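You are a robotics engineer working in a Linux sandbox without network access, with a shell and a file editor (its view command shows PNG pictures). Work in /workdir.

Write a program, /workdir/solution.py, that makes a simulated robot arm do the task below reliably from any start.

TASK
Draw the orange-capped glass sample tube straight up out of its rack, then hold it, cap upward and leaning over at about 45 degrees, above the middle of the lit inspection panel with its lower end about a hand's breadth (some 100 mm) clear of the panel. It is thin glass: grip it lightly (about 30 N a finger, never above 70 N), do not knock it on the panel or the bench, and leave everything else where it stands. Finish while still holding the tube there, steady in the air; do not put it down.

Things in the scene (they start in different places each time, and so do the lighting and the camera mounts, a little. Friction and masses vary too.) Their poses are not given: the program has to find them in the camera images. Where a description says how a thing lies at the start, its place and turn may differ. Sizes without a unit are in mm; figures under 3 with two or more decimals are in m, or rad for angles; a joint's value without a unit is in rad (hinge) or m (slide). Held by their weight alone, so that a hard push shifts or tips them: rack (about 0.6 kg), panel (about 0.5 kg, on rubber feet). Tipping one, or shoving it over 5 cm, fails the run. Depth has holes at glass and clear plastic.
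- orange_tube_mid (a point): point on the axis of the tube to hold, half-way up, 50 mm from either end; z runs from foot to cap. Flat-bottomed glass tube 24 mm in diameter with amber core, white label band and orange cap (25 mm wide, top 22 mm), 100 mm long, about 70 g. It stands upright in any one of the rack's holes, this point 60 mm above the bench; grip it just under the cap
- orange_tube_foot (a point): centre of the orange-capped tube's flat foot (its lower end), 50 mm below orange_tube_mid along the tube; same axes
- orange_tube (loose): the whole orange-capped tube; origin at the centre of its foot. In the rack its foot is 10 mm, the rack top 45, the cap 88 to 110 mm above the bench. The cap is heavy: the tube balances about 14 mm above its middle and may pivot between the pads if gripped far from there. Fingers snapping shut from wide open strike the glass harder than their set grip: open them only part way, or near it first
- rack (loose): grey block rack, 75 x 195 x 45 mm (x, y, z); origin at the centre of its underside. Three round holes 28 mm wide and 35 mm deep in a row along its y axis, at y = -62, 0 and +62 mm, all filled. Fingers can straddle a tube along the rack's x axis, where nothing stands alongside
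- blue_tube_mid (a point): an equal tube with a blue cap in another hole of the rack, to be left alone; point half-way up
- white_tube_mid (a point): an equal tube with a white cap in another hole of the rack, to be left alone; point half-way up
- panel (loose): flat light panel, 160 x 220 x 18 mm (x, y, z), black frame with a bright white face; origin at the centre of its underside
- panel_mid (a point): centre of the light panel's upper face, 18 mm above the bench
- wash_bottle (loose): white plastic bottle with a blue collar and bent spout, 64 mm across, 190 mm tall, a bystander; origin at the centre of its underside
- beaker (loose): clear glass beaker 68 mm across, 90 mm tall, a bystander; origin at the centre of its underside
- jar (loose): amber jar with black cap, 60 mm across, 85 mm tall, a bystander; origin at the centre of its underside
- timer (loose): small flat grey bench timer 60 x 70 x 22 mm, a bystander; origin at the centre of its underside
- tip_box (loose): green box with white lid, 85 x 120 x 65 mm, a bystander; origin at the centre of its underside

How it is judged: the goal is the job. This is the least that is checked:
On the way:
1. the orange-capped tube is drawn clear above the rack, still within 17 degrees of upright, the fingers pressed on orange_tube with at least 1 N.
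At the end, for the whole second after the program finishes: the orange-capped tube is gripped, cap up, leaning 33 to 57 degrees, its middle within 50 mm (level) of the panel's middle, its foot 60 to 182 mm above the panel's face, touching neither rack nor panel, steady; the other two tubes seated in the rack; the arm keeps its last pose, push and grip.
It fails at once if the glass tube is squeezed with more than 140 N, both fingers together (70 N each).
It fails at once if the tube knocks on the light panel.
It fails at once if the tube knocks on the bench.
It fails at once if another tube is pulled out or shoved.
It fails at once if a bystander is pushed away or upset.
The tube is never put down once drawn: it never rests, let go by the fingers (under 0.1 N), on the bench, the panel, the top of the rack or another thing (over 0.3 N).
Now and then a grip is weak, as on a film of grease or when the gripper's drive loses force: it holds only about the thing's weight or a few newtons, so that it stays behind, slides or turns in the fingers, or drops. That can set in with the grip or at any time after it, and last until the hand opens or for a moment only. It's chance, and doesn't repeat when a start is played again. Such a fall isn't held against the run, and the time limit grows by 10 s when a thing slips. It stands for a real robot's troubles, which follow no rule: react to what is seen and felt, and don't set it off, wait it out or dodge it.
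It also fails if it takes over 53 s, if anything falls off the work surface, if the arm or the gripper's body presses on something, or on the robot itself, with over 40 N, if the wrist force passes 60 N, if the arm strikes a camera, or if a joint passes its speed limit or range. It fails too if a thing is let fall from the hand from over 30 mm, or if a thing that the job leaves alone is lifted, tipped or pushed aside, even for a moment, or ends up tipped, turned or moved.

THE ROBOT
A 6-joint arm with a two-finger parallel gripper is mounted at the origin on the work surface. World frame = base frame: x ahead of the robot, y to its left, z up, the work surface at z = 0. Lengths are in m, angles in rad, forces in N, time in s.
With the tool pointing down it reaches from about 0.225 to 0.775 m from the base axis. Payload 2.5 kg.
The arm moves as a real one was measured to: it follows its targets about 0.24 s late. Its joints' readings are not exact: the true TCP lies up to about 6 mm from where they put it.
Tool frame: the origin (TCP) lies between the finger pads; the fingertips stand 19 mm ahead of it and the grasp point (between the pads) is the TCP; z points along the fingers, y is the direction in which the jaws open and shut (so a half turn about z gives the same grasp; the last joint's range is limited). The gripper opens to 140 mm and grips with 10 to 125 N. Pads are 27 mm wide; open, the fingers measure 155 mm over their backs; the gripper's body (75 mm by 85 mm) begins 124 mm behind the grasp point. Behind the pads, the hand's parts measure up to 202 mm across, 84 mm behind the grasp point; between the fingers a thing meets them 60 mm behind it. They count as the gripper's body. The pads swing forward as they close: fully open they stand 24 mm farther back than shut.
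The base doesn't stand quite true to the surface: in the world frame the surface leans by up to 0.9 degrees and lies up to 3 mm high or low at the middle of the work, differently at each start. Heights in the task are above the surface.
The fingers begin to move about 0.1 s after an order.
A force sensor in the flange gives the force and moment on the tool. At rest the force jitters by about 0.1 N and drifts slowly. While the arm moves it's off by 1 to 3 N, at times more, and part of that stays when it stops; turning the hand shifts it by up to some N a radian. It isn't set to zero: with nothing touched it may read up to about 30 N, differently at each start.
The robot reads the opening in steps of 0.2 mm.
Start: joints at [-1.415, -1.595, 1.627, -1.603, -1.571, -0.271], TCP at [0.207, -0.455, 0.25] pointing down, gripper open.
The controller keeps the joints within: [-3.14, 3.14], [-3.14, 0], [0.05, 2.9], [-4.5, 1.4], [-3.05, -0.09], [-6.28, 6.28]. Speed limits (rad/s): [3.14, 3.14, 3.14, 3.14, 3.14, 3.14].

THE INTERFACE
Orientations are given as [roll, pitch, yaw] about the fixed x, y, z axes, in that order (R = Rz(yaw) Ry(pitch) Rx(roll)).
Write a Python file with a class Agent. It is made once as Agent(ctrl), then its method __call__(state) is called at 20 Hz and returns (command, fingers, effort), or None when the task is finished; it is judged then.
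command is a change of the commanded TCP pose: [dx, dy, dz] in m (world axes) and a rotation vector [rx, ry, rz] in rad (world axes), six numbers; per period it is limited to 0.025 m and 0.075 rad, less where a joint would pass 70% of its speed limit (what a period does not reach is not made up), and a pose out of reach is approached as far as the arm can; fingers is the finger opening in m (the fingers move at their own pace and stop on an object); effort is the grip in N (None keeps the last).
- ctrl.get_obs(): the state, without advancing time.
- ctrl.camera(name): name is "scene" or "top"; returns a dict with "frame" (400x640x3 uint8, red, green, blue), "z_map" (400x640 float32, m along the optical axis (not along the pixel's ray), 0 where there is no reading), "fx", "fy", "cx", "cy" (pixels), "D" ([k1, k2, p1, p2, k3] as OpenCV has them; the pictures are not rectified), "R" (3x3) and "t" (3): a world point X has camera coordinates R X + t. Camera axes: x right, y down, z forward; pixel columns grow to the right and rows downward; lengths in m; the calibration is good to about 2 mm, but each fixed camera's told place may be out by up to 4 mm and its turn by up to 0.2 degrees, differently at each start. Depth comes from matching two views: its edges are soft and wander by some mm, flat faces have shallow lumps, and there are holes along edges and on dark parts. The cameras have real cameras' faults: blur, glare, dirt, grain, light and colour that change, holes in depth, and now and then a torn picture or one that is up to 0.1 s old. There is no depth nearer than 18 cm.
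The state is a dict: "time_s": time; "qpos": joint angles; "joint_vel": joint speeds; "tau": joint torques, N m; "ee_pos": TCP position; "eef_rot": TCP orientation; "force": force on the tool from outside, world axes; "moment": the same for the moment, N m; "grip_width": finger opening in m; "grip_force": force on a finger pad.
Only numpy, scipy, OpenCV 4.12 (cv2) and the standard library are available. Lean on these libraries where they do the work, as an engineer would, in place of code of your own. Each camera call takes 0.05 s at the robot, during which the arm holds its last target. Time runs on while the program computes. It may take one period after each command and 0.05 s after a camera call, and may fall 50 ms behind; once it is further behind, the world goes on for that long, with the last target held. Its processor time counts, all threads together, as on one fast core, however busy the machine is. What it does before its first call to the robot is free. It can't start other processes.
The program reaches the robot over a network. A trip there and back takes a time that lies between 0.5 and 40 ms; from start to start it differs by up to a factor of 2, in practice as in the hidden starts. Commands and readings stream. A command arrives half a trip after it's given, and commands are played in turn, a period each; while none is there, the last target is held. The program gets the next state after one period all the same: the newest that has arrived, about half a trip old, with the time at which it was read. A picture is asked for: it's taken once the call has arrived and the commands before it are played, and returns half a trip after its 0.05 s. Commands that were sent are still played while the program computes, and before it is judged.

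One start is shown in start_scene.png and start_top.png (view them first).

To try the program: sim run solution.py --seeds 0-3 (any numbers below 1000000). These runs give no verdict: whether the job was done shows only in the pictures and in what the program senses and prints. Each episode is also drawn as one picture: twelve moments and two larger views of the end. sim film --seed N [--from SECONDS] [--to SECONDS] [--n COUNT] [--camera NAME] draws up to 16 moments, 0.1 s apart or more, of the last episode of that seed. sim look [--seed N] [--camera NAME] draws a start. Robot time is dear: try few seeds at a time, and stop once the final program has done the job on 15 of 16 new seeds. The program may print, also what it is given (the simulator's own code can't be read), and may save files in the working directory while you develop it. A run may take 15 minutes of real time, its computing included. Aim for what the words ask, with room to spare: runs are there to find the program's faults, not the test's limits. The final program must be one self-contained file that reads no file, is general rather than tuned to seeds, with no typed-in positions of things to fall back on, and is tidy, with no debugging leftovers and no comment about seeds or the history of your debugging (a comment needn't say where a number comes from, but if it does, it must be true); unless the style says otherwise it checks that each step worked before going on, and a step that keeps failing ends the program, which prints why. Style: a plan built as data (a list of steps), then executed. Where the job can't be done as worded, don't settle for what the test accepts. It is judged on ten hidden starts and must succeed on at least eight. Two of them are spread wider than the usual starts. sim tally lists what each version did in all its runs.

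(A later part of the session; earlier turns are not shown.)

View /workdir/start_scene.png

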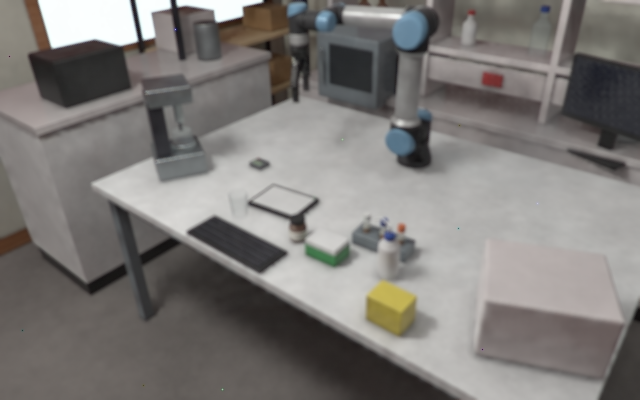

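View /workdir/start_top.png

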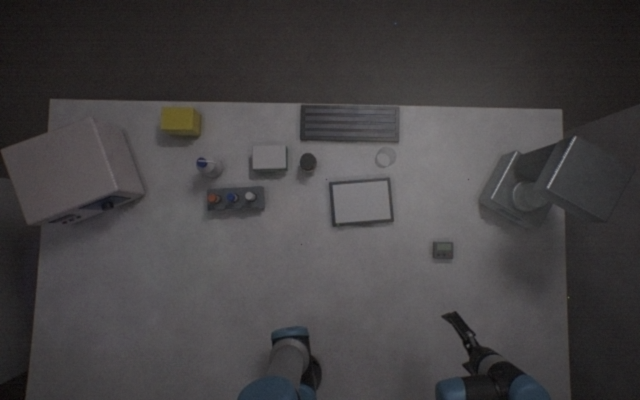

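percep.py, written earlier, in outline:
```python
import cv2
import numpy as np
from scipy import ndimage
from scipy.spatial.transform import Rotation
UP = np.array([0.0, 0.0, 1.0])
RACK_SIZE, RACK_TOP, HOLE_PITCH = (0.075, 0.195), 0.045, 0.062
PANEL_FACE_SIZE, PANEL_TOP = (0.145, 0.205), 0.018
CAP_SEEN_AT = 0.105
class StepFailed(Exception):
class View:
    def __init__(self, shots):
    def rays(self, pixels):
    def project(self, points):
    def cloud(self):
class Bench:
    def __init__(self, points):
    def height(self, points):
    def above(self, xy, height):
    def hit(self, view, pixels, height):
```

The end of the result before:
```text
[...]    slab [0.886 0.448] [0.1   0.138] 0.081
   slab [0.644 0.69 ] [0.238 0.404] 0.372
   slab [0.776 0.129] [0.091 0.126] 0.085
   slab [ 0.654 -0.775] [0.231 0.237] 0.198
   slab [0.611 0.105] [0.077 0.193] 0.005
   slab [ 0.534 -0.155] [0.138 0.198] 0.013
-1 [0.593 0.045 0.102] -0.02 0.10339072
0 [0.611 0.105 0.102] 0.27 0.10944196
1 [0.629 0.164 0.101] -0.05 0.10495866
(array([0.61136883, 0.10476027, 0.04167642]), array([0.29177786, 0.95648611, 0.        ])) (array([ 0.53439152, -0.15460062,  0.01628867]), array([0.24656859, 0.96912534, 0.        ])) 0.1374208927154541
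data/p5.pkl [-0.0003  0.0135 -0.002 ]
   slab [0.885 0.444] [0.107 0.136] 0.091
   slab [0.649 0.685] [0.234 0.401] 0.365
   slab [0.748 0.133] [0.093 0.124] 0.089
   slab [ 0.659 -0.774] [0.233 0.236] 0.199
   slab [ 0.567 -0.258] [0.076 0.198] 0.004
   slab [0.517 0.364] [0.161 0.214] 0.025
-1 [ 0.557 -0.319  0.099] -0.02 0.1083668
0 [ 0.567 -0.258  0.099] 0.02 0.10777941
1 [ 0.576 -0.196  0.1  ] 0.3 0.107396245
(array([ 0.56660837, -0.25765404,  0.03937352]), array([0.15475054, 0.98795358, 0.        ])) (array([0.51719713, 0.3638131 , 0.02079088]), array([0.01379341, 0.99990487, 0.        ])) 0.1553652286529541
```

```bash
cd /workdir; mkdir -p logs; cat percep.py > exp1.py; cat >> exp1.py <<'E'

import pickle,os
def tool_down(jaw):
    z=-UP; y=jaw/np.linalg.norm(jaw)
    return Rotation.from_matrix(np.c_[np.cross(y,z),y,z])
class Agent:
    def __init__(s,ctrl):
        s.ctrl=ctrl;s.fingers=.06;s.effort=30;s.g=None;s.log=[];s.pics={};s.tag=''
    def __call__(s,st):
        s.st=st
        if s.g is None: s.sync();s.g=s.run()
        s.log.append(dict(st,tag=s.tag,cmd=s.pos.copy(),fingers=s.fingers))
        c=next(s.g,None)
        if c is None:
            pickle.dump((s.log,s.pics),open('/workdir/logs/e%.3f.pkl'%s.cap[1],'wb'));return None
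        return c,s.fingers,s.effort
    def sync(s):
        s.pos=np.array(s.st['ee_pos']);s.rot=Rotation.from_euler('xyz',s.st['eef_rot'])
    def wait(s,t):
        for _ in range(round(t/.05)): yield np.zeros(6)
    def move(s,p,R,v=.3,w=.8):
        p0,R0=s.pos,s.rot;rv=(R*R0.inv()).as_rotvec()
        n=int(max(np.linalg.norm(p-p0)/v,np.linalg.norm(rv)/w,.2)*1.57/.05)+1
        for ds in np.diff(.5-.5*np.cos(np.linspace(0,np.pi,n+1))):
            s.pos=s.pos+ds*(p-p0);yield np.r_[ds*(p-p0),ds*rv]
        s.pos,s.rot=p,R
    def snap(s,n):
        s.pics[n]=({c:[s.ctrl.camera(c) for _ in range(3)] for c in('top','scene')},s.st)
    def run(s):
        v=View([s.ctrl.camera('top') for _ in range(5)]);P=v.cloud()
        r=np.hypot(P[...,0],P[...,1]);area=v.valid&(r>.2)&(r<.8)&(P[...,0]>.1)&(abs(P[...,2])<.04)
        b=Bench(P[area][::7]);h=b.height(P)
        idx=ndimage.distance_transform_edt(~v.valid,return_distances=False,return_indices=True);h=h[tuple(idx)]
        h=cv2.medianBlur(h.astype('f4'),3)
        white=np.median(v.rgb[area],0);rgb=v.rgb/white
        rack=find_slab(v,b,(h>.03)&(h<.13),RACK_TOP,RACK_SIZE)
        pan=find_slab(v,b,(h>.009)&(h<.03)&(rgb.mean(-1)>.6),PANEL_TOP,PANEL_FACE_SIZE)
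        o=cv2.GaussianBlur(rgb[...,0]-rgb[...,1],(0,0),1)
        c=[]
        for k in(-1,0,1):
            p=b.above(rack[0]+k*.062*rack[1],.105);u,w=v.project(p).round().astype(int)
            win=o[w-8:w+9,u-8:u+9];m=np.clip(win-(win.max()+np.median(win))/2,0,None);cy,cx=ndimage.center_of_mass(m)
            c.append((win.max(),b.hit(v,np.array([u-8+cx,w-8+cy]),.106),p))
        _,cap,p=max(c,key=lambda a:a[0]);s.cap=cap;print('cap',cap,'hole',p)
        s.pics['plane']=b.plane;s.pics['cap']=cap;s.pics['pan']=pan
        s.snap('start')
        jaw=np.cross(rack[1],UP);jaw*=np.sign(jaw@s.rot.as_matrix()[:,1]);R=tool_down(jaw)
        s.tag='over';yield from s.move(b.above(cap,.24),R)
        yield from s.move(b.above(cap,.15),R);yield from s.wait(.6);s.snap('over')
        s.tag='down';yield from s.move(b.above(cap,.077),R,.08);yield from s.wait(.8);s.snap('down')
        s.tag='close';s.fingers=.046;yield from s.wait(.5)
        while s.fingers>.018: s.fingers-=.0005;yield np.zeros(6)
        s.fingers=0;yield from s.wait(.8);s.snap('grip')
        s.tag='lift';yield from s.move(b.above(cap,.21),R,.1);yield from s.wait(.6);s.snap('lift')
        lean=np.array([0,-np.sign(pan[0][1]),0.]);jaw=lean*np.sign(lean@jaw);R=tool_down(jaw)
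        s.tag='carry';yield from s.move(b.above(pan[0],.21),R,.2)
        R=Rotation.from_rotvec(np.cross(UP,lean)*np.pi/4)*R
        s.tag='tilt';yield from s.move(b.above(pan[0]+lean*.012,.018+.105+.047),R,.2,.6);yield from s.wait(1);s.snap('end');yield from s.wait(.2)
E
sim run exp1.py --seeds 0-3 | grep -v slab; ls pics logs
```

```text
seed 0: ran (23.84 s, 0.06 s of it while the program computed)
  peaks (forces smoothed over 0.04 s; joint_speed as a share of its limit): {'wrist_N': 2.57, 'joint_speed': 0.38}
  printed:
    cap [0.43504809 0.26586948 0.11279478] hole [0.43782094 0.26646903 0.11179947]
seed 1: ran (23.62 s, 0.06 s of it while the program computed)
  peaks (forces smoothed over 0.04 s; joint_speed as a share of its limit): {'wrist_N': 1.3, 'joint_speed': 0.19}
  printed:
    cap [ 0.59112933 -0.34921681  0.10906364] hole [ 0.59126956 -0.34973502  0.10805995]
seed 2: ran (24.27 s, 0.06 s of it while the program computed)
  peaks (forces smoothed over 0.04 s; joint_speed as a share of its limit): {'wrist_N': 4.29, 'joint_speed': 0.35}
  printed:
    cap [0.49562867 0.28408372 0.11036605] hole [0.49611866 0.28498942 0.10937779]
seed 3: ran (22.21 s, 0.13 s of it while the program computed)
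  peaks (forces smoothed over 0.04 s; joint_speed as a share of its limit): {'wrist_N': 1.6, 'joint_speed': 0.31}
  printed:
    cap [ 0.46486063 -0.29266699  0.10355911] hole [ 0.4631702  -0.29360149  0.10253058]
seed 0 drawn, picture: /workdir/pics/film_10_0.png
seed 1 drawn, picture: /workdir/pics/film_10_1.png
seed 2 drawn, picture: /workdir/pics/film_10_2.png
seed 3 drawn, picture: /workdir/pics/film_10_3.png
4 run
logs:
e-0.293.pkl
e-0.349.pkl
e0.266.pkl
e0.284.pkl

pics:
film_10_0.png
film_10_1.png
film_10_2.png
film_10_3.png
```

View /workdir/pics/film_10_0.png

```bash
cd /workdir; cat > t2.py <<'E'
from percep import *
import pickle,glob
np.set_printoptions(precision=3,suppress=True,linewidth=200)
rows=[]
for f in sorted(glob.glob('logs/e*.pkl')):
    log,pics=pickle.load(open(f,'rb'));print(f)
    i0=[i for i,l in enumerate(log) if l['tag']=='close'][0]
    F0=np.mean([l['force'] for l in log[i0:i0+8]],0);M0=np.mean([l['moment'] for l in log[i0:i0+8]],0)
    print('noise',np.std([l['force'] for l in log[i0:i0+20]],0),np.std([l['moment'] for l in log[i0:i0+20]],0))
    for i,l in enumerate(log):
        if (l['tag']=='close' and i>i0+36 and l['grip_force']<28 and i%2==0) or (i%14==0 and i>i0-40):
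            R=Rotation.from_euler('xyz',l['eef_rot']).inv()
            print(l['tag'],'%.2f cmd %.1f w %.1f g %.1f'%(l['time_s'],l['fingers']*1e3,l['grip_width']*1e3,l['grip_force']),R.apply(l['force']-F0).round(1),R.apply(l['moment']-M0),((l['ee_pos']-l['cmd'])*1e3).round(1))
    r=[]
    for n,c in(('down','scene'),('grip','scene'),('lift','scene'),('end','scene'),('end','top')):
        v=View(pics[n][0][c]);u,w=v.project(pics[n][1]['ee_pos']).round().astype(int)
        r.append(cv2.resize(v.rgb[w-30:w+30,u-30:u+30,::-1].astype('u1'),None,fx=6,fy=6,interpolation=cv2.INTER_CUBIC))
    rows.append(np.hstack(r))
cv2.imwrite('a.png',np.vstack(rows))
E
python3 t2.py
```

View /workdir/a.png

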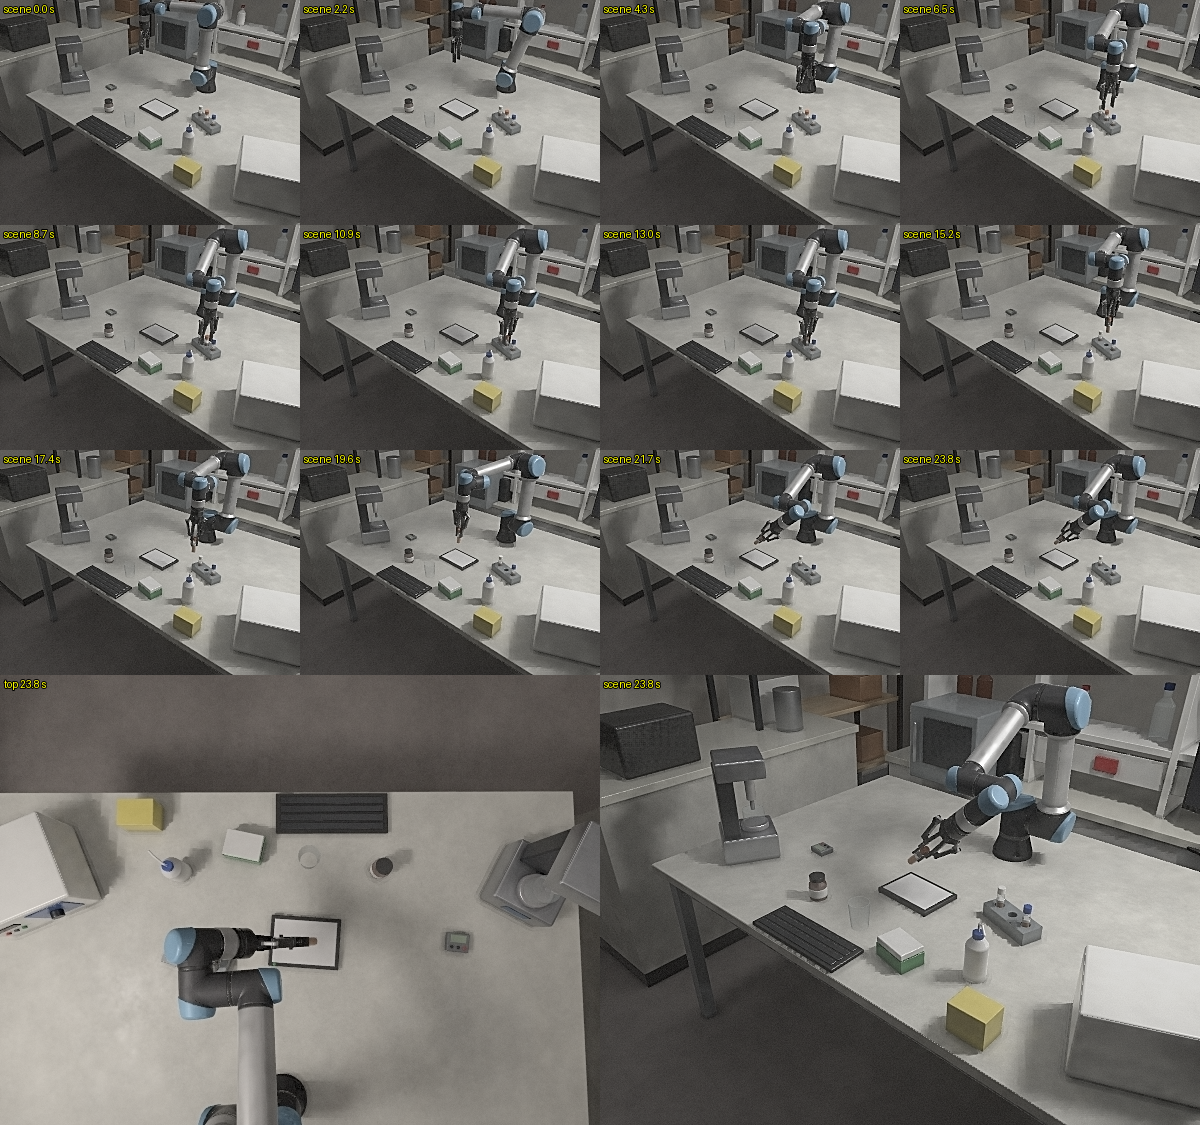

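```text
logs/e-0.293.pkl
noise [0.16  0.169 0.221] [0.003 0.003 0.003]
down 4.53 cmd 60.0 w 60.0 g 0.0 [ 0.3  0.8 -0.6] [-0.009  0.006 -0.004] [ 0.1 -0.1 18.3]
down 5.22 cmd 60.0 w 60.0 g 0.0 [0.1 1.  0.9] [-0.018 -0.013  0.008] [ 0.  -0.   4.6]
down 5.92 cmd 60.0 w 60.0 g 0.0 [0.2 0.2 0.2] [-0.006  0.007 -0.002] [-0.  0.  0.]
close 6.97 cmd 44.5 w 45.6 g 0.0 [-0.  -0.2 -0.2] [-0.005  0.001 -0.005] [0. 0. 0.]
close 7.67 cmd 37.5 w 38.5 g 0.0 [-0.2  0.1 -0.1] [-0.007  0.002  0.006] [-0.  0. -0.]
close 8.27 cmd 31.5 w 32.5 g 0.0 [ 0.1 -0.2  0. ] [-0.007  0.    -0.002] [-0.  0. -0.]
close 8.37 cmd 30.5 w 31.5 g 0.0 [0.3 0.2 0. ] [-0.009  0.004 -0.002] [-0.  0. -0.]
close 8.47 cmd 29.5 w 30.4 g 0.0 [ 0.1  0.1 -0.1] [0.002 0.002 0.002] [-0.  0. -0.]
close 8.57 cmd 28.5 w 29.6 g 0.0 [0.1 0.2 0.1] [-0.005  0.006 -0.004] [-0.  0. -0.]
close 8.67 cmd 27.5 w 28.6 g 0.1 [ 0.1 -0.2 -0.3] [ 0.075  0.002 -0.003] [ 0. -0.  0.]
close 8.77 cmd 26.5 w 27.5 g 0.1 [-0.1 -0.2  0.1] [ 0.079  0.001 -0.003] [0. 0. 0.]
close 8.87 cmd 25.5 w 26.5 g 0.1 [-0.1  0.1  0.5] [0.078 0.003 0.001] [0. 0. 0.]
close 8.97 cmd 24.5 w 25.5 g 0.1 [-0.1 -0.2  0.3] [0.076 0.002 0.003] [0. 0. 0.]
close 9.07 cmd 23.5 w 24.8 g 5.0 [-0.8 -0.  -0. ] [ 0.117 -0.027 -0.001] [ 0.1 -0.   0. ]
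close 9.17 cmd 22.5 w 24.1 g 16.9 [-0.5 -0.  -0.5] [ 0.188 -0.057  0.01 ] [ 0.1 -0.   0.1]
close 9.77 cmd 0.0 w 23.7 g 29.1 [-0.2 -0.3 -0.6] [ 0.409 -0.003  0.013] [ 0.2 -0.   0.1]
lift 10.81 cmd 0.0 w 23.7 g 29.1 [-0.3  0.1 -0.4] [ 0.404 -0.     0.011] [ 0.2 -0.  -0.1]
lift 11.51 cmd 0.0 w 23.7 g 29.2 [-0.1  0.5  2. ] [ 0.052 -0.006  0.004] [  0.    0.  -18.6]
lift 12.21 cmd 0.0 w 23.7 g 29.2 [-0.1  2.   1.1] [-0.014 -0.004  0.008] [  0.1  -0.1 -22.5]
lift 12.91 cmd 0.0 w 23.7 g 29.2 [-0.1  0.2  2.2] [ 0.002 -0.007  0.007] [ 0.  -0.  -4.2]
carry 13.95 cmd 0.0 w 23.7 g 29.2 [-0.4  0.9  2. ] [-0.008  0.     0.   ] [-0.4 -1.9 -0.1]
carry 14.65 cmd 0.0 w 23.7 g 29.2 [1.1 1.2 0.8] [-0.019  0.032  0.009] [ -4.6 -28.1  -0.2]
carry 15.35 cmd 0.0 w 23.7 g 29.2 [-1.4  1.3  2. ] [-0.019 -0.005  0.02 ] [ -7.  -45.4  -0.2]
carry 16.05 cmd 0.0 w 23.7 g 29.2 [-2.9  0.9  2.5] [ 0.017 -0.021  0.018] [ -6.7 -44.5  -0.3]
carry 16.75 cmd 0.0 w 23.7 g 29.2 [-3.6  0.4  1.7] [ 0.042 -0.041  0.028] [ -3.9 -25.5  -0.2]
tilt 17.45 cmd 0.0 w 23.7 g 29.2 [-3.5 -0.8  1.6] [ 0.033 -0.027  0.035] [-0.2 -0.8  1.1]
tilt 18.15 cmd 0.0 w 23.7 g 29.2 [-2.6 -0.1  0.2] [-0.404  0.001  0.042] [-0.5  2.1  6. ]
tilt 18.85 cmd 0.0 w 23.7 g 29.2 [-4.1 -0.6  0.4] [-1.204 -0.006  0.055] [-0.7  2.   4.8]
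tilt 19.55 cmd 0.0 w 23.7 g 29.2 [-3.3 -0.1  0.1] [-1.538  0.007  0.076] [-0.1  0.   0.1]
tilt 20.25 cmd 0.0 w 23.7 g 29.2 [-3.3 -0.9  0.2] [-1.524  0.014  0.063] [-0.  -0.  -0.1]
logs/e-0.349.pkl
noise [0.147 0.208 0.241] [0.004 0.003 0.005]
down 5.23 cmd 60.0 w 60.0 g 0.0 [-1.  -1.4 -0. ] [ 0.011 -0.002 -0.012] [ 0.1 -0.1 18. ]
down 5.93 cmd 60.0 w 60.0 g 0.0 [ 0.1 -0.5  0.1] [-0.004 -0.003 -0.005] [-0.  0.  1.]
close 6.98 cmd 46.0 w 52.1 g 0.0 [0.  0.  0.4] [-0.003  0.011 -0.002] [ 0. -0.  0.]
close 7.68 cmd 42.5 w 43.5 g 0.0 [ 0.3  0.1 -0.3] [ 0.001 -0.004  0.006] [ 0.  0. -0.]
close 8.38 cmd 35.5 w 36.5 g 0.0 [ 0.1 -0.1 -0.2] [-0.006 -0.    -0.003] [-0.  0. -0.]
close 8.78 cmd 31.5 w 32.5 g 0.0 [-0.   0.2 -0.1] [-0.002  0.002 -0.001] [-0.  0. -0.]
close 8.88 cmd 30.5 w 31.5 g 0.0 [ 0.   0.2 -0.4] [0.008 0.006 0.001] [0. 0. 0.]
close 8.98 cmd 29.5 w 30.4 g 0.1 [-0.2  0.1 -0.2] [ 0.02  -0.006  0.004] [0. 0. 0.]
close 9.08 cmd 28.5 w 29.6 g 0.1 [ 0.1 -0.1 -0.3] [ 0.025 -0.007 -0.005] [0. 0. 0.]
close 9.18 cmd 27.5 w 28.6 g 0.0 [ 0.6 -0.2 -0.5] [0.012 0.009 0.   ] [0. 0. 0.]
close 9.28 cmd 26.5 w 27.5 g 0.1 [-0.  -0.4 -0.3] [ 0.041  0.01  -0.002] [0. 0. 0.]
close 9.38 cmd 25.5 w 26.5 g 0.1 [ 0.2  0.2 -0.4] [ 0.051  0.002 -0.002] [0. 0. 0.]
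close 9.48 cmd 24.5 w 25.5 g 0.1 [ 0.1 -0.3 -0.5] [ 0.049  0.007 -0.002] [0. 0. 0.]
close 9.58 cmd 23.5 w 24.8 g 4.9 [ 0.1 -0.6 -0.2] [ 0.246  0.022 -0.002] [0.1 0.  0. ]
close 9.68 cmd 22.5 w 24.1 g 17.0 [ 0.  -1.1 -0.4] [ 0.308  0.008 -0.011] [0.1 0.1 0. ]
close 9.78 cmd 21.5 w 23.7 g 29.1 [ 0.2 -1.3 -0.6] [ 0.332  0.006 -0.011] [0.1 0.1 0.1]
close 10.48 cmd 0.0 w 23.7 g 29.1 [-0.  -0.7 -1. ] [0.316 0.01  0.   ] [0.1 0.1 0.1]
lift 11.53 cmd 0.0 w 23.7 g 29.1 [ 0.6 -1.1  1. ] [ 0.284  0.005 -0.012] [ 0.   0.1 -4.2]
lift 12.22 cmd 0.0 w 23.7 g 29.0 [-0.6 -0.2  0.3] [ 0.024 -0.016  0.   ] [  0.   -0.  -22.2]
lift 12.93 cmd 0.0 w 23.7 g 29.0 [ 0.7 -1.2  0.8] [ 0.003 -0.016 -0.009] [  0.1  -0.1 -19. ]
lift 13.62 cmd 0.0 w 23.7 g 29.0 [ 0.6 -1.3  1.8] [ 0.007 -0.017 -0.016] [-0.  0. -1.]
carry 14.67 cmd 0.0 w 23.7 g 29.0 [ 0.8 -1.   1.5] [ 0.006  0.01  -0.018] [ 1.8 -6.7 -0.2]
carry 15.37 cmd 0.0 w 23.7 g 29.0 [ 1.9 -1.5  0.1] [-0.011  0.029 -0.019] [  8.  -27.8  -0.2]
carry 16.07 cmd 0.0 w 23.7 g 29.0 [ 1.  -2.1  2.3] [ 0.    -0.001 -0.031] [ 12.4 -42.3  -0.1]
carry 16.77 cmd 0.0 w 23.7 g 29.0 [ 1.9 -4.2  1.3] [ 0.013 -0.028 -0.033] [ 13.8 -46.   -0.2]
carry 17.47 cmd 0.0 w 23.7 g 29.0 [ 3.7 -6.3  0.9] [ 0.037 -0.011 -0.057] [ 11.5 -38.5  -0.3]
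carry 18.17 cmd 0.0 w 23.7 g 29.0 [ 3.2 -6.8  0.9] [ 0.049 -0.019 -0.062] [  6.3 -21.4  -0.2]
tilt 18.87 cmd 0.0 w 23.7 g 29.0 [ 4.6 -6.8  0.6] [ 0.053 -0.018 -0.063] [ 0.3 -1.   0.8]
tilt 19.57 cmd 0.0 w 23.7 g 29.0 [ 4.3 -6.4  1.8] [-0.345 -0.006 -0.061] [-0.5  1.9  5.8]
tilt 20.27 cmd 0.0 w 23.7 g 29.0 [ 5.2 -3.2  3.6] [-1.18  -0.014 -0.008] [-0.9  2.   5. ]
tilt 20.97 cmd 0.0 w 23.7 g 29.0 [ 4.5 -1.5  3.2] [-1.552 -0.015  0.016] [-0.1  0.1  0.2]
tilt 21.67 cmd 0.0 w 23.7 g 29.0 [ 4.2 -1.3  2.7] [-1.552 -0.018  0.013] [-0.  -0.  -0.1]
logs/e0.266.pkl
noise [0.167 0.15  0.147] [0.004 0.005 0.004]
down 6.63 cmd 60.0 w 60.0 g 0.0 [-0.1  0.7  0. ] [-0.021 -0.002 -0.   ] [ 0.   0.  12.6]
down 7.33 cmd 60.0 w 60.0 g 0.0 [0.6 0.4 0.9] [-0.02   0.022  0.006] [ 0.1  0.  14.4]
down 8.03 cmd 60.0 w 60.0 g 0.0 [ 0.2 -0.   0.3] [-0.002 -0.004 -0.011] [-0.  -0.   0.2]
close 9.08 cmd 46.0 w 45.9 g 0.0 [ 0.   0.2 -0. ] [-0.004  0.002  0.002] [ 0.  0. -0.]
close 9.78 cmd 40.5 w 41.5 g 0.0 [ 0.3 -0.1  0.1] [0.008 0.005 0.   ] [ 0. -0. -0.]
close 10.48 cmd 33.5 w 34.6 g 0.0 [ 0.1 -0.4 -0.2] [ 0.001  0.007 -0.   ] [-0.  0. -0.]
close 10.68 cmd 31.5 w 32.5 g 0.0 [-0.1 -0.3 -0.2] [0.014 0.012 0.005] [-0.  0. -0.]
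close 10.78 cmd 30.5 w 31.5 g 0.0 [ 0.5 -0.2 -0.2] [0.003 0.009 0.   ] [ 0.  0. -0.]
close 10.88 cmd 29.5 w 30.4 g 0.0 [ 0.1  0.1 -0.7] [-0.038 -0.003 -0.003] [-0.  0. -0.]
close 10.98 cmd 28.5 w 29.6 g 0.0 [-0.  -0.4 -0.1] [-0.005  0.006  0.   ] [-0.  0. -0.]
close 11.08 cmd 27.5 w 28.6 g 0.0 [ 0.4 -0.2  0.3] [-0.021  0.008  0.003] [-0.  0. -0.]
close 11.18 cmd 26.5 w 27.5 g 0.1 [ 0.2 -0.   0.4] [-0.041  0.01   0.006] [-0.  0. -0.]
close 11.28 cmd 25.5 w 26.5 g 0.0 [0.5 0.  0.6] [-0.04   0.013 -0.002] [-0.  0. -0.]
close 11.38 cmd 24.5 w 25.5 g 0.0 [0.5 0.5 0.4] [-0.05   0.009  0.007] [-0.  0. -0.]
close 11.48 cmd 23.5 w 24.8 g 4.9 [0.3 1.2 0.1] [-0.342  0.035  0.007] [-0.1  0.  -0. ]
close 11.58 cmd 22.5 w 24.1 g 17.1 [ 0.5  1.3 -0.7] [-0.511  0.072  0.001] [-0.1  0.1  0. ]
close 11.88 cmd 19.5 w 23.7 g 29.1 [ 0.6  1.9 -1.4] [-0.596  0.105  0.001] [-0.1  0.1  0. ]
close 12.58 cmd 0.0 w 23.7 g 29.1 [ 0.4  1.5 -1.4] [-0.594  0.101  0.002] [-0.1  0.1  0. ]
lift 13.63 cmd 0.0 w 23.7 g 29.2 [1.2 0.5 2.5] [-0.235  0.038  0.015] [ -0.2   0.  -10.3]
lift 14.33 cmd 0.0 w 23.7 g 29.2 [0.5 0.1 1.8] [-0.022  0.013  0.005] [  0.2   0.  -23.9]
lift 15.03 cmd 0.0 w 23.7 g 29.2 [1.  0.2 1.4] [-0.021  0.019  0.012] [  0.1   0.  -13.9]
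lift 15.73 cmd 0.0 w 23.7 g 29.2 [-0.2 -0.6  2. ] [ 0.011 -0.006 -0.005] [ 0.  -0.  -0.2]
carry 16.78 cmd 0.0 w 23.7 g 29.2 [0.3 0.2 1.9] [-0.032 -0.03  -0.002] [-3.7 21.2  0.2]
carry 17.48 cmd 0.0 w 23.7 g 29.2 [ 1.  -3.5  2.6] [ 0.105  0.027 -0.017] [-7.4 45.7  0.4]
carry 18.18 cmd 0.0 w 23.7 g 29.2 [ 3.3 -9.4  2.6] [ 0.291  0.023 -0.029] [-6.4 40.7  0.4]
carry 18.88 cmd 0.0 w 23.7 g 29.2 [ -0.6 -12.3   1.3] [ 0.453 -0.095 -0.059] [-1.5  9.1  0. ]
tilt 19.58 cmd 0.0 w 23.7 g 29.2 [ -0.7 -12.    1.7] [ 0.183 -0.09  -0.089] [-0.2 -1.6  4.8]
tilt 20.28 cmd 0.0 w 23.7 g 29.2 [  0.9 -13.1   3.8] [-0.657 -0.079 -0.175] [-0.5 -2.4  5.8]
tilt 20.98 cmd 0.0 w 23.7 g 29.3 [  0.6 -11.6   5.4] [-1.311 -0.107 -0.241] [-0.2 -0.6  1.3]
tilt 21.68 cmd 0.0 w 23.7 g 29.3 [  0.2 -10.3   5.3] [-1.36  -0.12  -0.247] [-0.   0.  -0.1]
logs/e0.284.pkl
noise [0.194 0.213 0.176] [0.005 0.004 0.004]
down 7.38 cmd 60.0 w 60.0 g 0.0 [-0.8  0.3 -0.4] [0.001 0.003 0.014] [ 0.1  0.  18. ]
down 8.07 cmd 60.0 w 60.0 g 0.0 [-0.6  0.3 -1.1] [-0.014  0.001  0.013] [-0. -0.  1.]
close 9.13 cmd 46.0 w 52.1 g 0.0 [-0.1 -0.   0.1] [-0.    -0.001  0.004] [-0. -0. -0.]
close 9.83 cmd 42.5 w 43.5 g 0.0 [ 0.1 -0.2 -0.3] [ 0.003 -0.01  -0.002] [-0. -0. -0.]
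close 10.53 cmd 35.5 w 36.5 g 0.0 [ 0.2  0.  -0.1] [ 0.001  0.001 -0.002] [-0. -0. -0.]
close 10.93 cmd 31.5 w 32.5 g 0.0 [0.2 0.1 0.1] [-0.023  0.005  0.001] [-0.  0. -0.]
close 11.03 cmd 30.5 w 31.5 g 0.1 [ 0.4 -0.5  0.1] [-0.051 -0.002 -0.006] [-0.  0. -0.]
close 11.13 cmd 29.5 w 30.4 g 0.1 [ 0.2 -0.3  0. ] [-0.073 -0.002 -0.001] [-0.  0. -0.]
close 11.23 cmd 28.5 w 29.6 g 0.1 [-0.1  0.3 -0. ] [-0.064 -0.008 -0.   ] [-0.  0. -0.]
close 11.33 cmd 27.5 w 28.6 g 0.4 [-0.2  0.5 -0.6] [-0.25  -0.009 -0.011] [-0.  0. -0.]
close 11.43 cmd 26.5 w 27.5 g 0.9 [-0.2  1.9 -2. ] [-0.615  0.017 -0.001] [-0.2  0.1  0. ]
close 11.53 cmd 25.5 w 26.5 g 0.9 [ 0.4  1.5 -1.8] [-0.599  0.017 -0.008] [-0.2  0.1  0.1]
close 11.63 cmd 24.5 w 25.6 g 0.9 [ 0.2  2.  -1.8] [-0.613  0.015 -0.006] [-0.2  0.2  0.1]
close 11.73 cmd 23.5 w 24.8 g 5.1 [ 0.6  1.4 -2.1] [-0.649  0.01  -0.011] [-0.2  0.2  0.1]
close 11.83 cmd 22.5 w 24.1 g 17.1 [ 0.5  1.5 -3. ] [-0.757  0.044 -0.008] [-0.2  0.2  0.1]
close 11.93 cmd 21.5 w 23.7 g 29.1 [ 0.2  2.  -3.7] [-0.936  0.081  0.002] [-0.2  0.2  0.1]
close 12.63 cmd 0.0 w 23.7 g 29.1 [ 0.8  1.8 -3.5] [-0.93   0.076 -0.001] [-0.2  0.2  0.1]
lift 13.69 cmd 0.0 w 23.7 g 29.2 [0.  0.3 1.3] [-0.433  0.     0.003] [-0.3  0.1 -4.2]
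lift 14.39 cmd 0.0 w 23.7 g 29.2 [-0.1 -0.3  1.3] [-0.026 -0.003  0.004] [  0.    0.  -22.2]
lift 15.09 cmd 0.0 w 23.7 g 29.2 [-0.1  2.   1.3] [ 0.023 -0.004 -0.006] [  0.2   0.  -19. ]
lift 15.79 cmd 0.0 w 23.7 g 29.2 [-0.1  0.8  1.5] [0.022 0.002 0.003] [-0. -0. -1.]
carry 16.85 cmd 0.0 w 23.7 g 29.2 [-0.3  0.   1.4] [ 0.008 -0.04  -0.001] [-0.3 10.7  0. ]
carry 17.55 cmd 0.0 w 23.7 g 29.2 [-0.1  0.9  1. ] [ 0.001 -0.002 -0.005] [-0.7 40.4  0.4]
carry 18.25 cmd 0.0 w 23.7 g 29.2 [0.9 1.6 0.7] [ 0.049  0.064 -0.015] [-0.5 47.   0.4]
carry 18.95 cmd 0.0 w 23.7 g 29.2 [2.4 2.2 1.9] [ 0.116  0.085 -0.019] [-0.3 26.2  0.2]
tilt 19.65 cmd 0.0 w 23.7 g 29.2 [3.3 1.4 1.2] [ 0.097  0.076 -0.021] [-0.  -0.1  2. ]
tilt 20.35 cmd 0.0 w 23.7 g 29.2 [2.8 0.4 0.7] [-0.447  0.077 -0.042] [-0.4 -2.3  6.1]
tilt 21.05 cmd 0.0 w 23.7 g 29.3 [ 3.2  2.6 -1.8] [-1.22   0.068 -0.093] [-0.5 -1.8  4.1]
tilt 21.75 cmd 0.0 w 23.7 g 29.3 [ 3.4  1.2 -1.7] [-1.481  0.079 -0.111] [-0.1  0.  -0. ]
tilt 22.81 cmd 0.0 w 23.7 g 29.3 [ 2.6  1.  -1. ] [-1.476  0.078 -0.108] [-0.   0.  -0.1]
```

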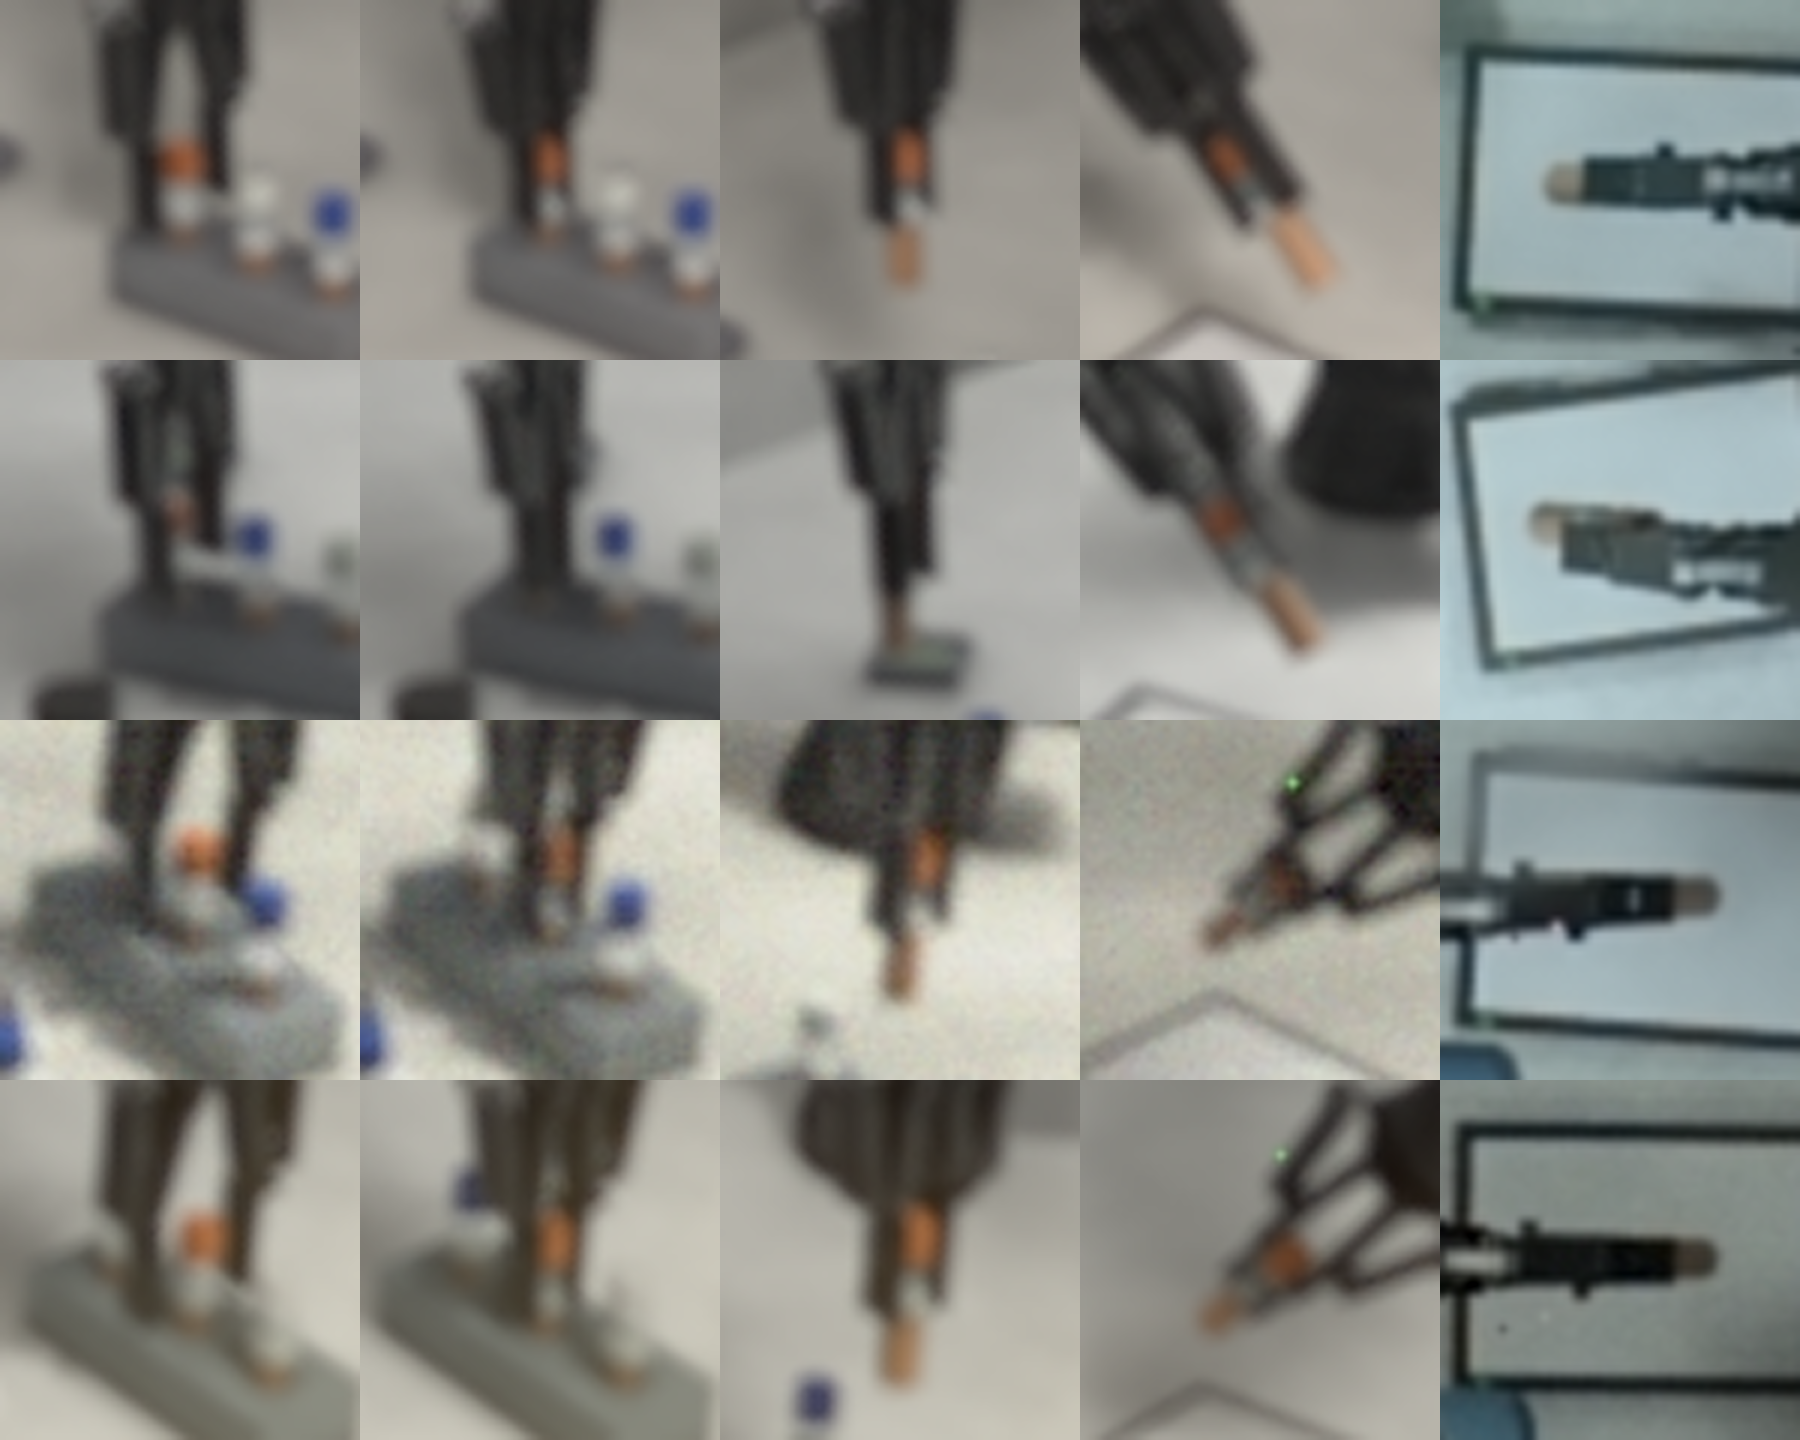

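```bash
cd /workdir; cat > t3.py <<'E'
from percep import *
import pickle,glob
rows=[]
g=np.stack(np.meshgrid(np.linspace(.25,.75,30),np.linspace(-.45,.45,30),[0]),-1).reshape(-1,3)
for f in sorted(glob.glob('logs/e*.pkl')):
    log,pics=pickle.load(open(f,'rb'))
    r=[];r2=[]
    for n,c in(('start','scene'),('start','top'),('lift','scene'),('end','scene'),('end','top')):
        v=View(pics[n][0][c]);u,w=v.project(pics[n][1]['ee_pos'] if n!='start' else pics['cap']).round().astype(int)
        px=v.project(g).round().astype(int);rgb=v.rgb/np.median(v.rgb[px[:,1],px[:,0]],0)
        a=rgb[w-30:w+30,u-30:u+30];warm=(a[...,0]-a[...,2])/(a[...,0]+a[...,2]+.3)
        r.append(cv2.resize(np.hstack([cv2.applyColorMap(np.clip((warm+.1)/.5*255,0,255).astype('u1'),cv2.COLORMAP_TURBO),np.clip(a[...,::-1]*170,0,255).astype('u1')]),None,fx=3,fy=3,interpolation=cv2.INTER_NEAREST))
        print(n,c,warm.max().round(2),np.percentile(a.mean(-1),3).round(2),end=' | ')
    print();rows.append(np.hstack(r))
cv2.imwrite('a.png',np.vstack(rows))
E
python3 t3.py
```

View /workdir/a.png

```text
start scene 0.3 0.58 | start top 0.3 0.47 | lift scene 0.3 0.22 | end scene 0.28 0.22 | end top 0.09 0.36 | 
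start scene 0.27 0.4 | start top 0.24 0.38 | lift scene 0.11 0.22 | end scene 0.26 0.19 | end top 0.11 0.39 | 
start scene 0.32 0.49 | start top 0.16 0.65 | lift scene 0.31 0.26 | end scene 0.18 0.21 | end top 0.09 0.25 | 
start scene 0.33 0.57 | start top 0.28 0.4 | lift scene 0.33 0.27 | end scene 0.31 0.18 | end top 0.16 0.15 |
```

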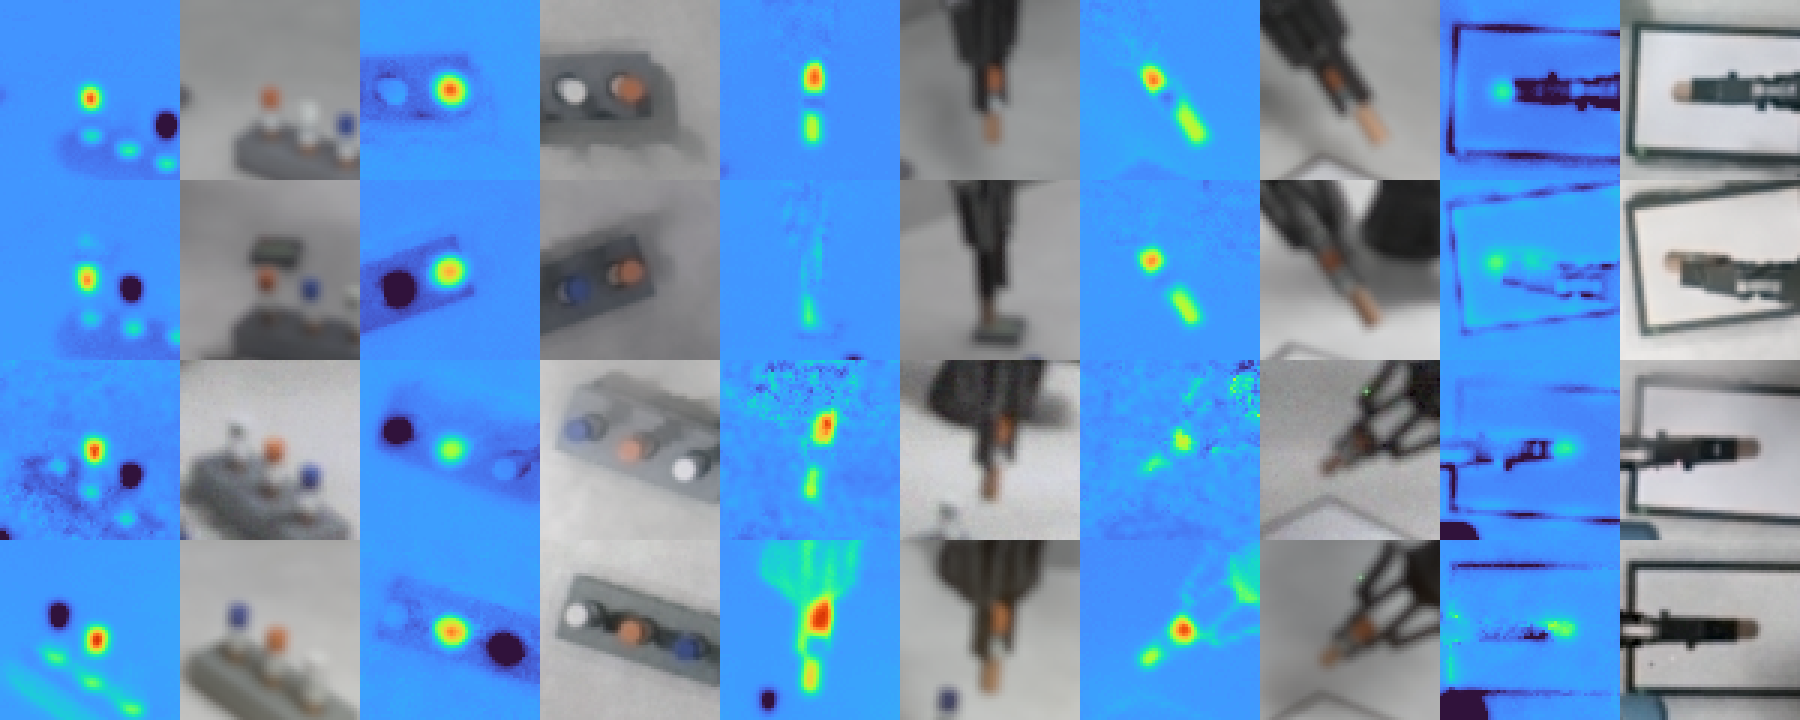

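```bash
cd /workdir; cat > t4.py <<'E'
from percep import *
import pickle,glob
np.set_printoptions(precision=3,suppress=True,linewidth=220)
for f in sorted(glob.glob('logs/e*.pkl')):
    log,pics=pickle.load(open(f,'rb'));L=[l for l in log if l['tag']=='close'][20:55]
    M=np.array([Rotation.from_euler('xyz',l['eef_rot']).inv().apply(l['moment']) for l in L]);M-=M[:8].mean(0)
    print(np.array([l['grip_width']*1e3 for l in L]).round(1));print(np.array([l['grip_force'] for l in L]));print(M[:,0]);print()
    L=[l for l in log if l['tag']=='carry'];print(np.array([l['grip_force'] for l in L[:12]]),np.array([l['grip_width']*1e3 for l in L[:12]]))
E
python3 t4.py
```

```text
[41.5 41.1 40.6 40.1 39.6 39.  38.5 38.  37.5 37.  36.5 35.9 35.6 35.1 34.6 34.1 33.5 33.  32.5 32.  31.5 31.  30.4 30.1 29.6 29.1 28.6 28.  27.5 27.  26.5 26.  25.5 25.1 24.8]
[0.    0.    0.    0.    0.    0.    0.    0.    0.    0.    0.    0.    0.    0.    0.    0.    0.    0.    0.    0.    0.    0.    0.    0.    0.    0.    0.112 0.127 0.125 0.126 0.125 0.125 0.125 1.055 4.975]
[ 0.001  0.005  0.002  0.001  0.004  0.001 -0.007 -0.007 -0.003 -0.002 -0.001 -0.004 -0.003 -0.    -0.006 -0.002 -0.003 -0.003 -0.007 -0.003 -0.009  0.002  0.003 -0.003 -0.005 -0.005  0.076  0.084  0.079  0.081  0.078
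  0.079  0.077  0.074  0.118]

[29.189 29.189 29.189 29.189 29.189 29.189 29.189 29.189 29.19  29.189 29.189 29.19 ] [23.736 23.736 23.736 23.736 23.736 23.736 23.736 23.736 23.736 23.736 23.736 23.736]
[41.5 41.1 40.6 40.1 39.6 39.  38.5 38.  37.5 37.  36.5 35.9 35.6 35.1 34.6 34.1 33.5 33.  32.5 32.  31.5 31.  30.4 30.1 29.6 29.1 28.6 28.  27.5 27.  26.5 26.  25.5 25.1 24.8]
[0.    0.    0.    0.    0.    0.    0.    0.    0.    0.    0.    0.    0.    0.    0.    0.    0.    0.    0.    0.038 0.024 0.04  0.058 0.049 0.068 0.028 0.029 0.046 0.06  0.055 0.069 0.054 0.061 0.807 4.885]
[ 0.006  0.001 -0.002 -0.001  0.003  0.001 -0.001 -0.006  0.004 -0.    -0.003  0.003 -0.001 -0.001 -0.005 -0.004 -0.008 -0.004  0.001  0.025  0.011  0.014  0.023  0.045  0.028  0.003  0.015  0.033  0.044  0.043  0.054
  0.041  0.052  0.118  0.249]

[28.965 28.965 28.965 28.965 28.965 28.965 28.965 28.965 28.965 28.965 28.965 28.965] [23.736 23.736 23.736 23.736 23.736 23.736 23.736 23.736 23.736 23.736 23.736 23.736]
[41.5 41.1 40.6 40.1 39.6 39.  38.5 38.  37.5 37.  36.5 35.9 35.6 35.1 34.6 34.1 33.5 33.  32.5 32.  31.5 31.  30.4 30.1 29.6 29.1 28.6 28.  27.5 27.  26.5 26.  25.5 25.1 24.8]
[0.    0.    0.    0.    0.    0.    0.    0.    0.    0.    0.    0.    0.    0.    0.    0.    0.    0.    0.    0.    0.    0.047 0.047 0.066 0.022 0.02  0.025 0.037 0.05  0.043 0.04  0.063 0.04  0.82  4.91 ]
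[ 0.004  0.002  0.002 -0.007 -0.003  0.     0.002 -0.001  0.005  0.003 -0.    -0.002  0.002  0.003 -0.002 -0.     0.005  0.001  0.01  -0.002 -0.    -0.025 -0.041 -0.043 -0.008 -0.011 -0.024 -0.03  -0.044 -0.049 -0.044
 -0.08  -0.053 -0.157 -0.346]

[29.179 29.179 29.179 29.179 29.18  29.179 29.18  29.18  29.18  29.18  29.18  29.18 ] [23.736 23.736 23.736 23.736 23.736 23.736 23.736 23.736 23.736 23.736 23.736 23.736]
[41.5 41.1 40.6 40.1 39.6 39.  38.5 38.  37.5 37.  36.5 35.9 35.6 35.1 34.6 34.1 33.5 33.  32.5 32.  31.5 31.  30.4 30.1 29.6 29.1 28.6 28.  27.5 27.  26.5 26.1 25.6 25.1 24.8]
[0.    0.    0.    0.    0.    0.    0.    0.    0.    0.    0.    0.    0.    0.033 0.05  0.071 0.08  0.033 0.036 0.054 0.07  0.086 0.079 0.073 0.077 0.072 0.365 0.833 0.887 0.833 0.866 0.871 0.883 1.38  5.121]
[-0.003 -0.003  0.005 -0.001 -0.005  0.006  0.004 -0.003 -0.005 -0.007  0.    -0.001 -0.001 -0.026 -0.026 -0.046 -0.056 -0.02  -0.024 -0.045 -0.052 -0.071 -0.074 -0.06  -0.066 -0.065 -0.251 -0.579 -0.616 -0.584 -0.6
 -0.6   -0.614 -0.618 -0.65 ]

[29.186 29.186 29.186 29.187 29.187 29.187 29.187 29.187 29.187 29.187 29.187 29.187] [23.736 23.736 23.736 23.736 23.736 23.736 23.736 23.736 23.736 23.736 23.736 23.736]
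```

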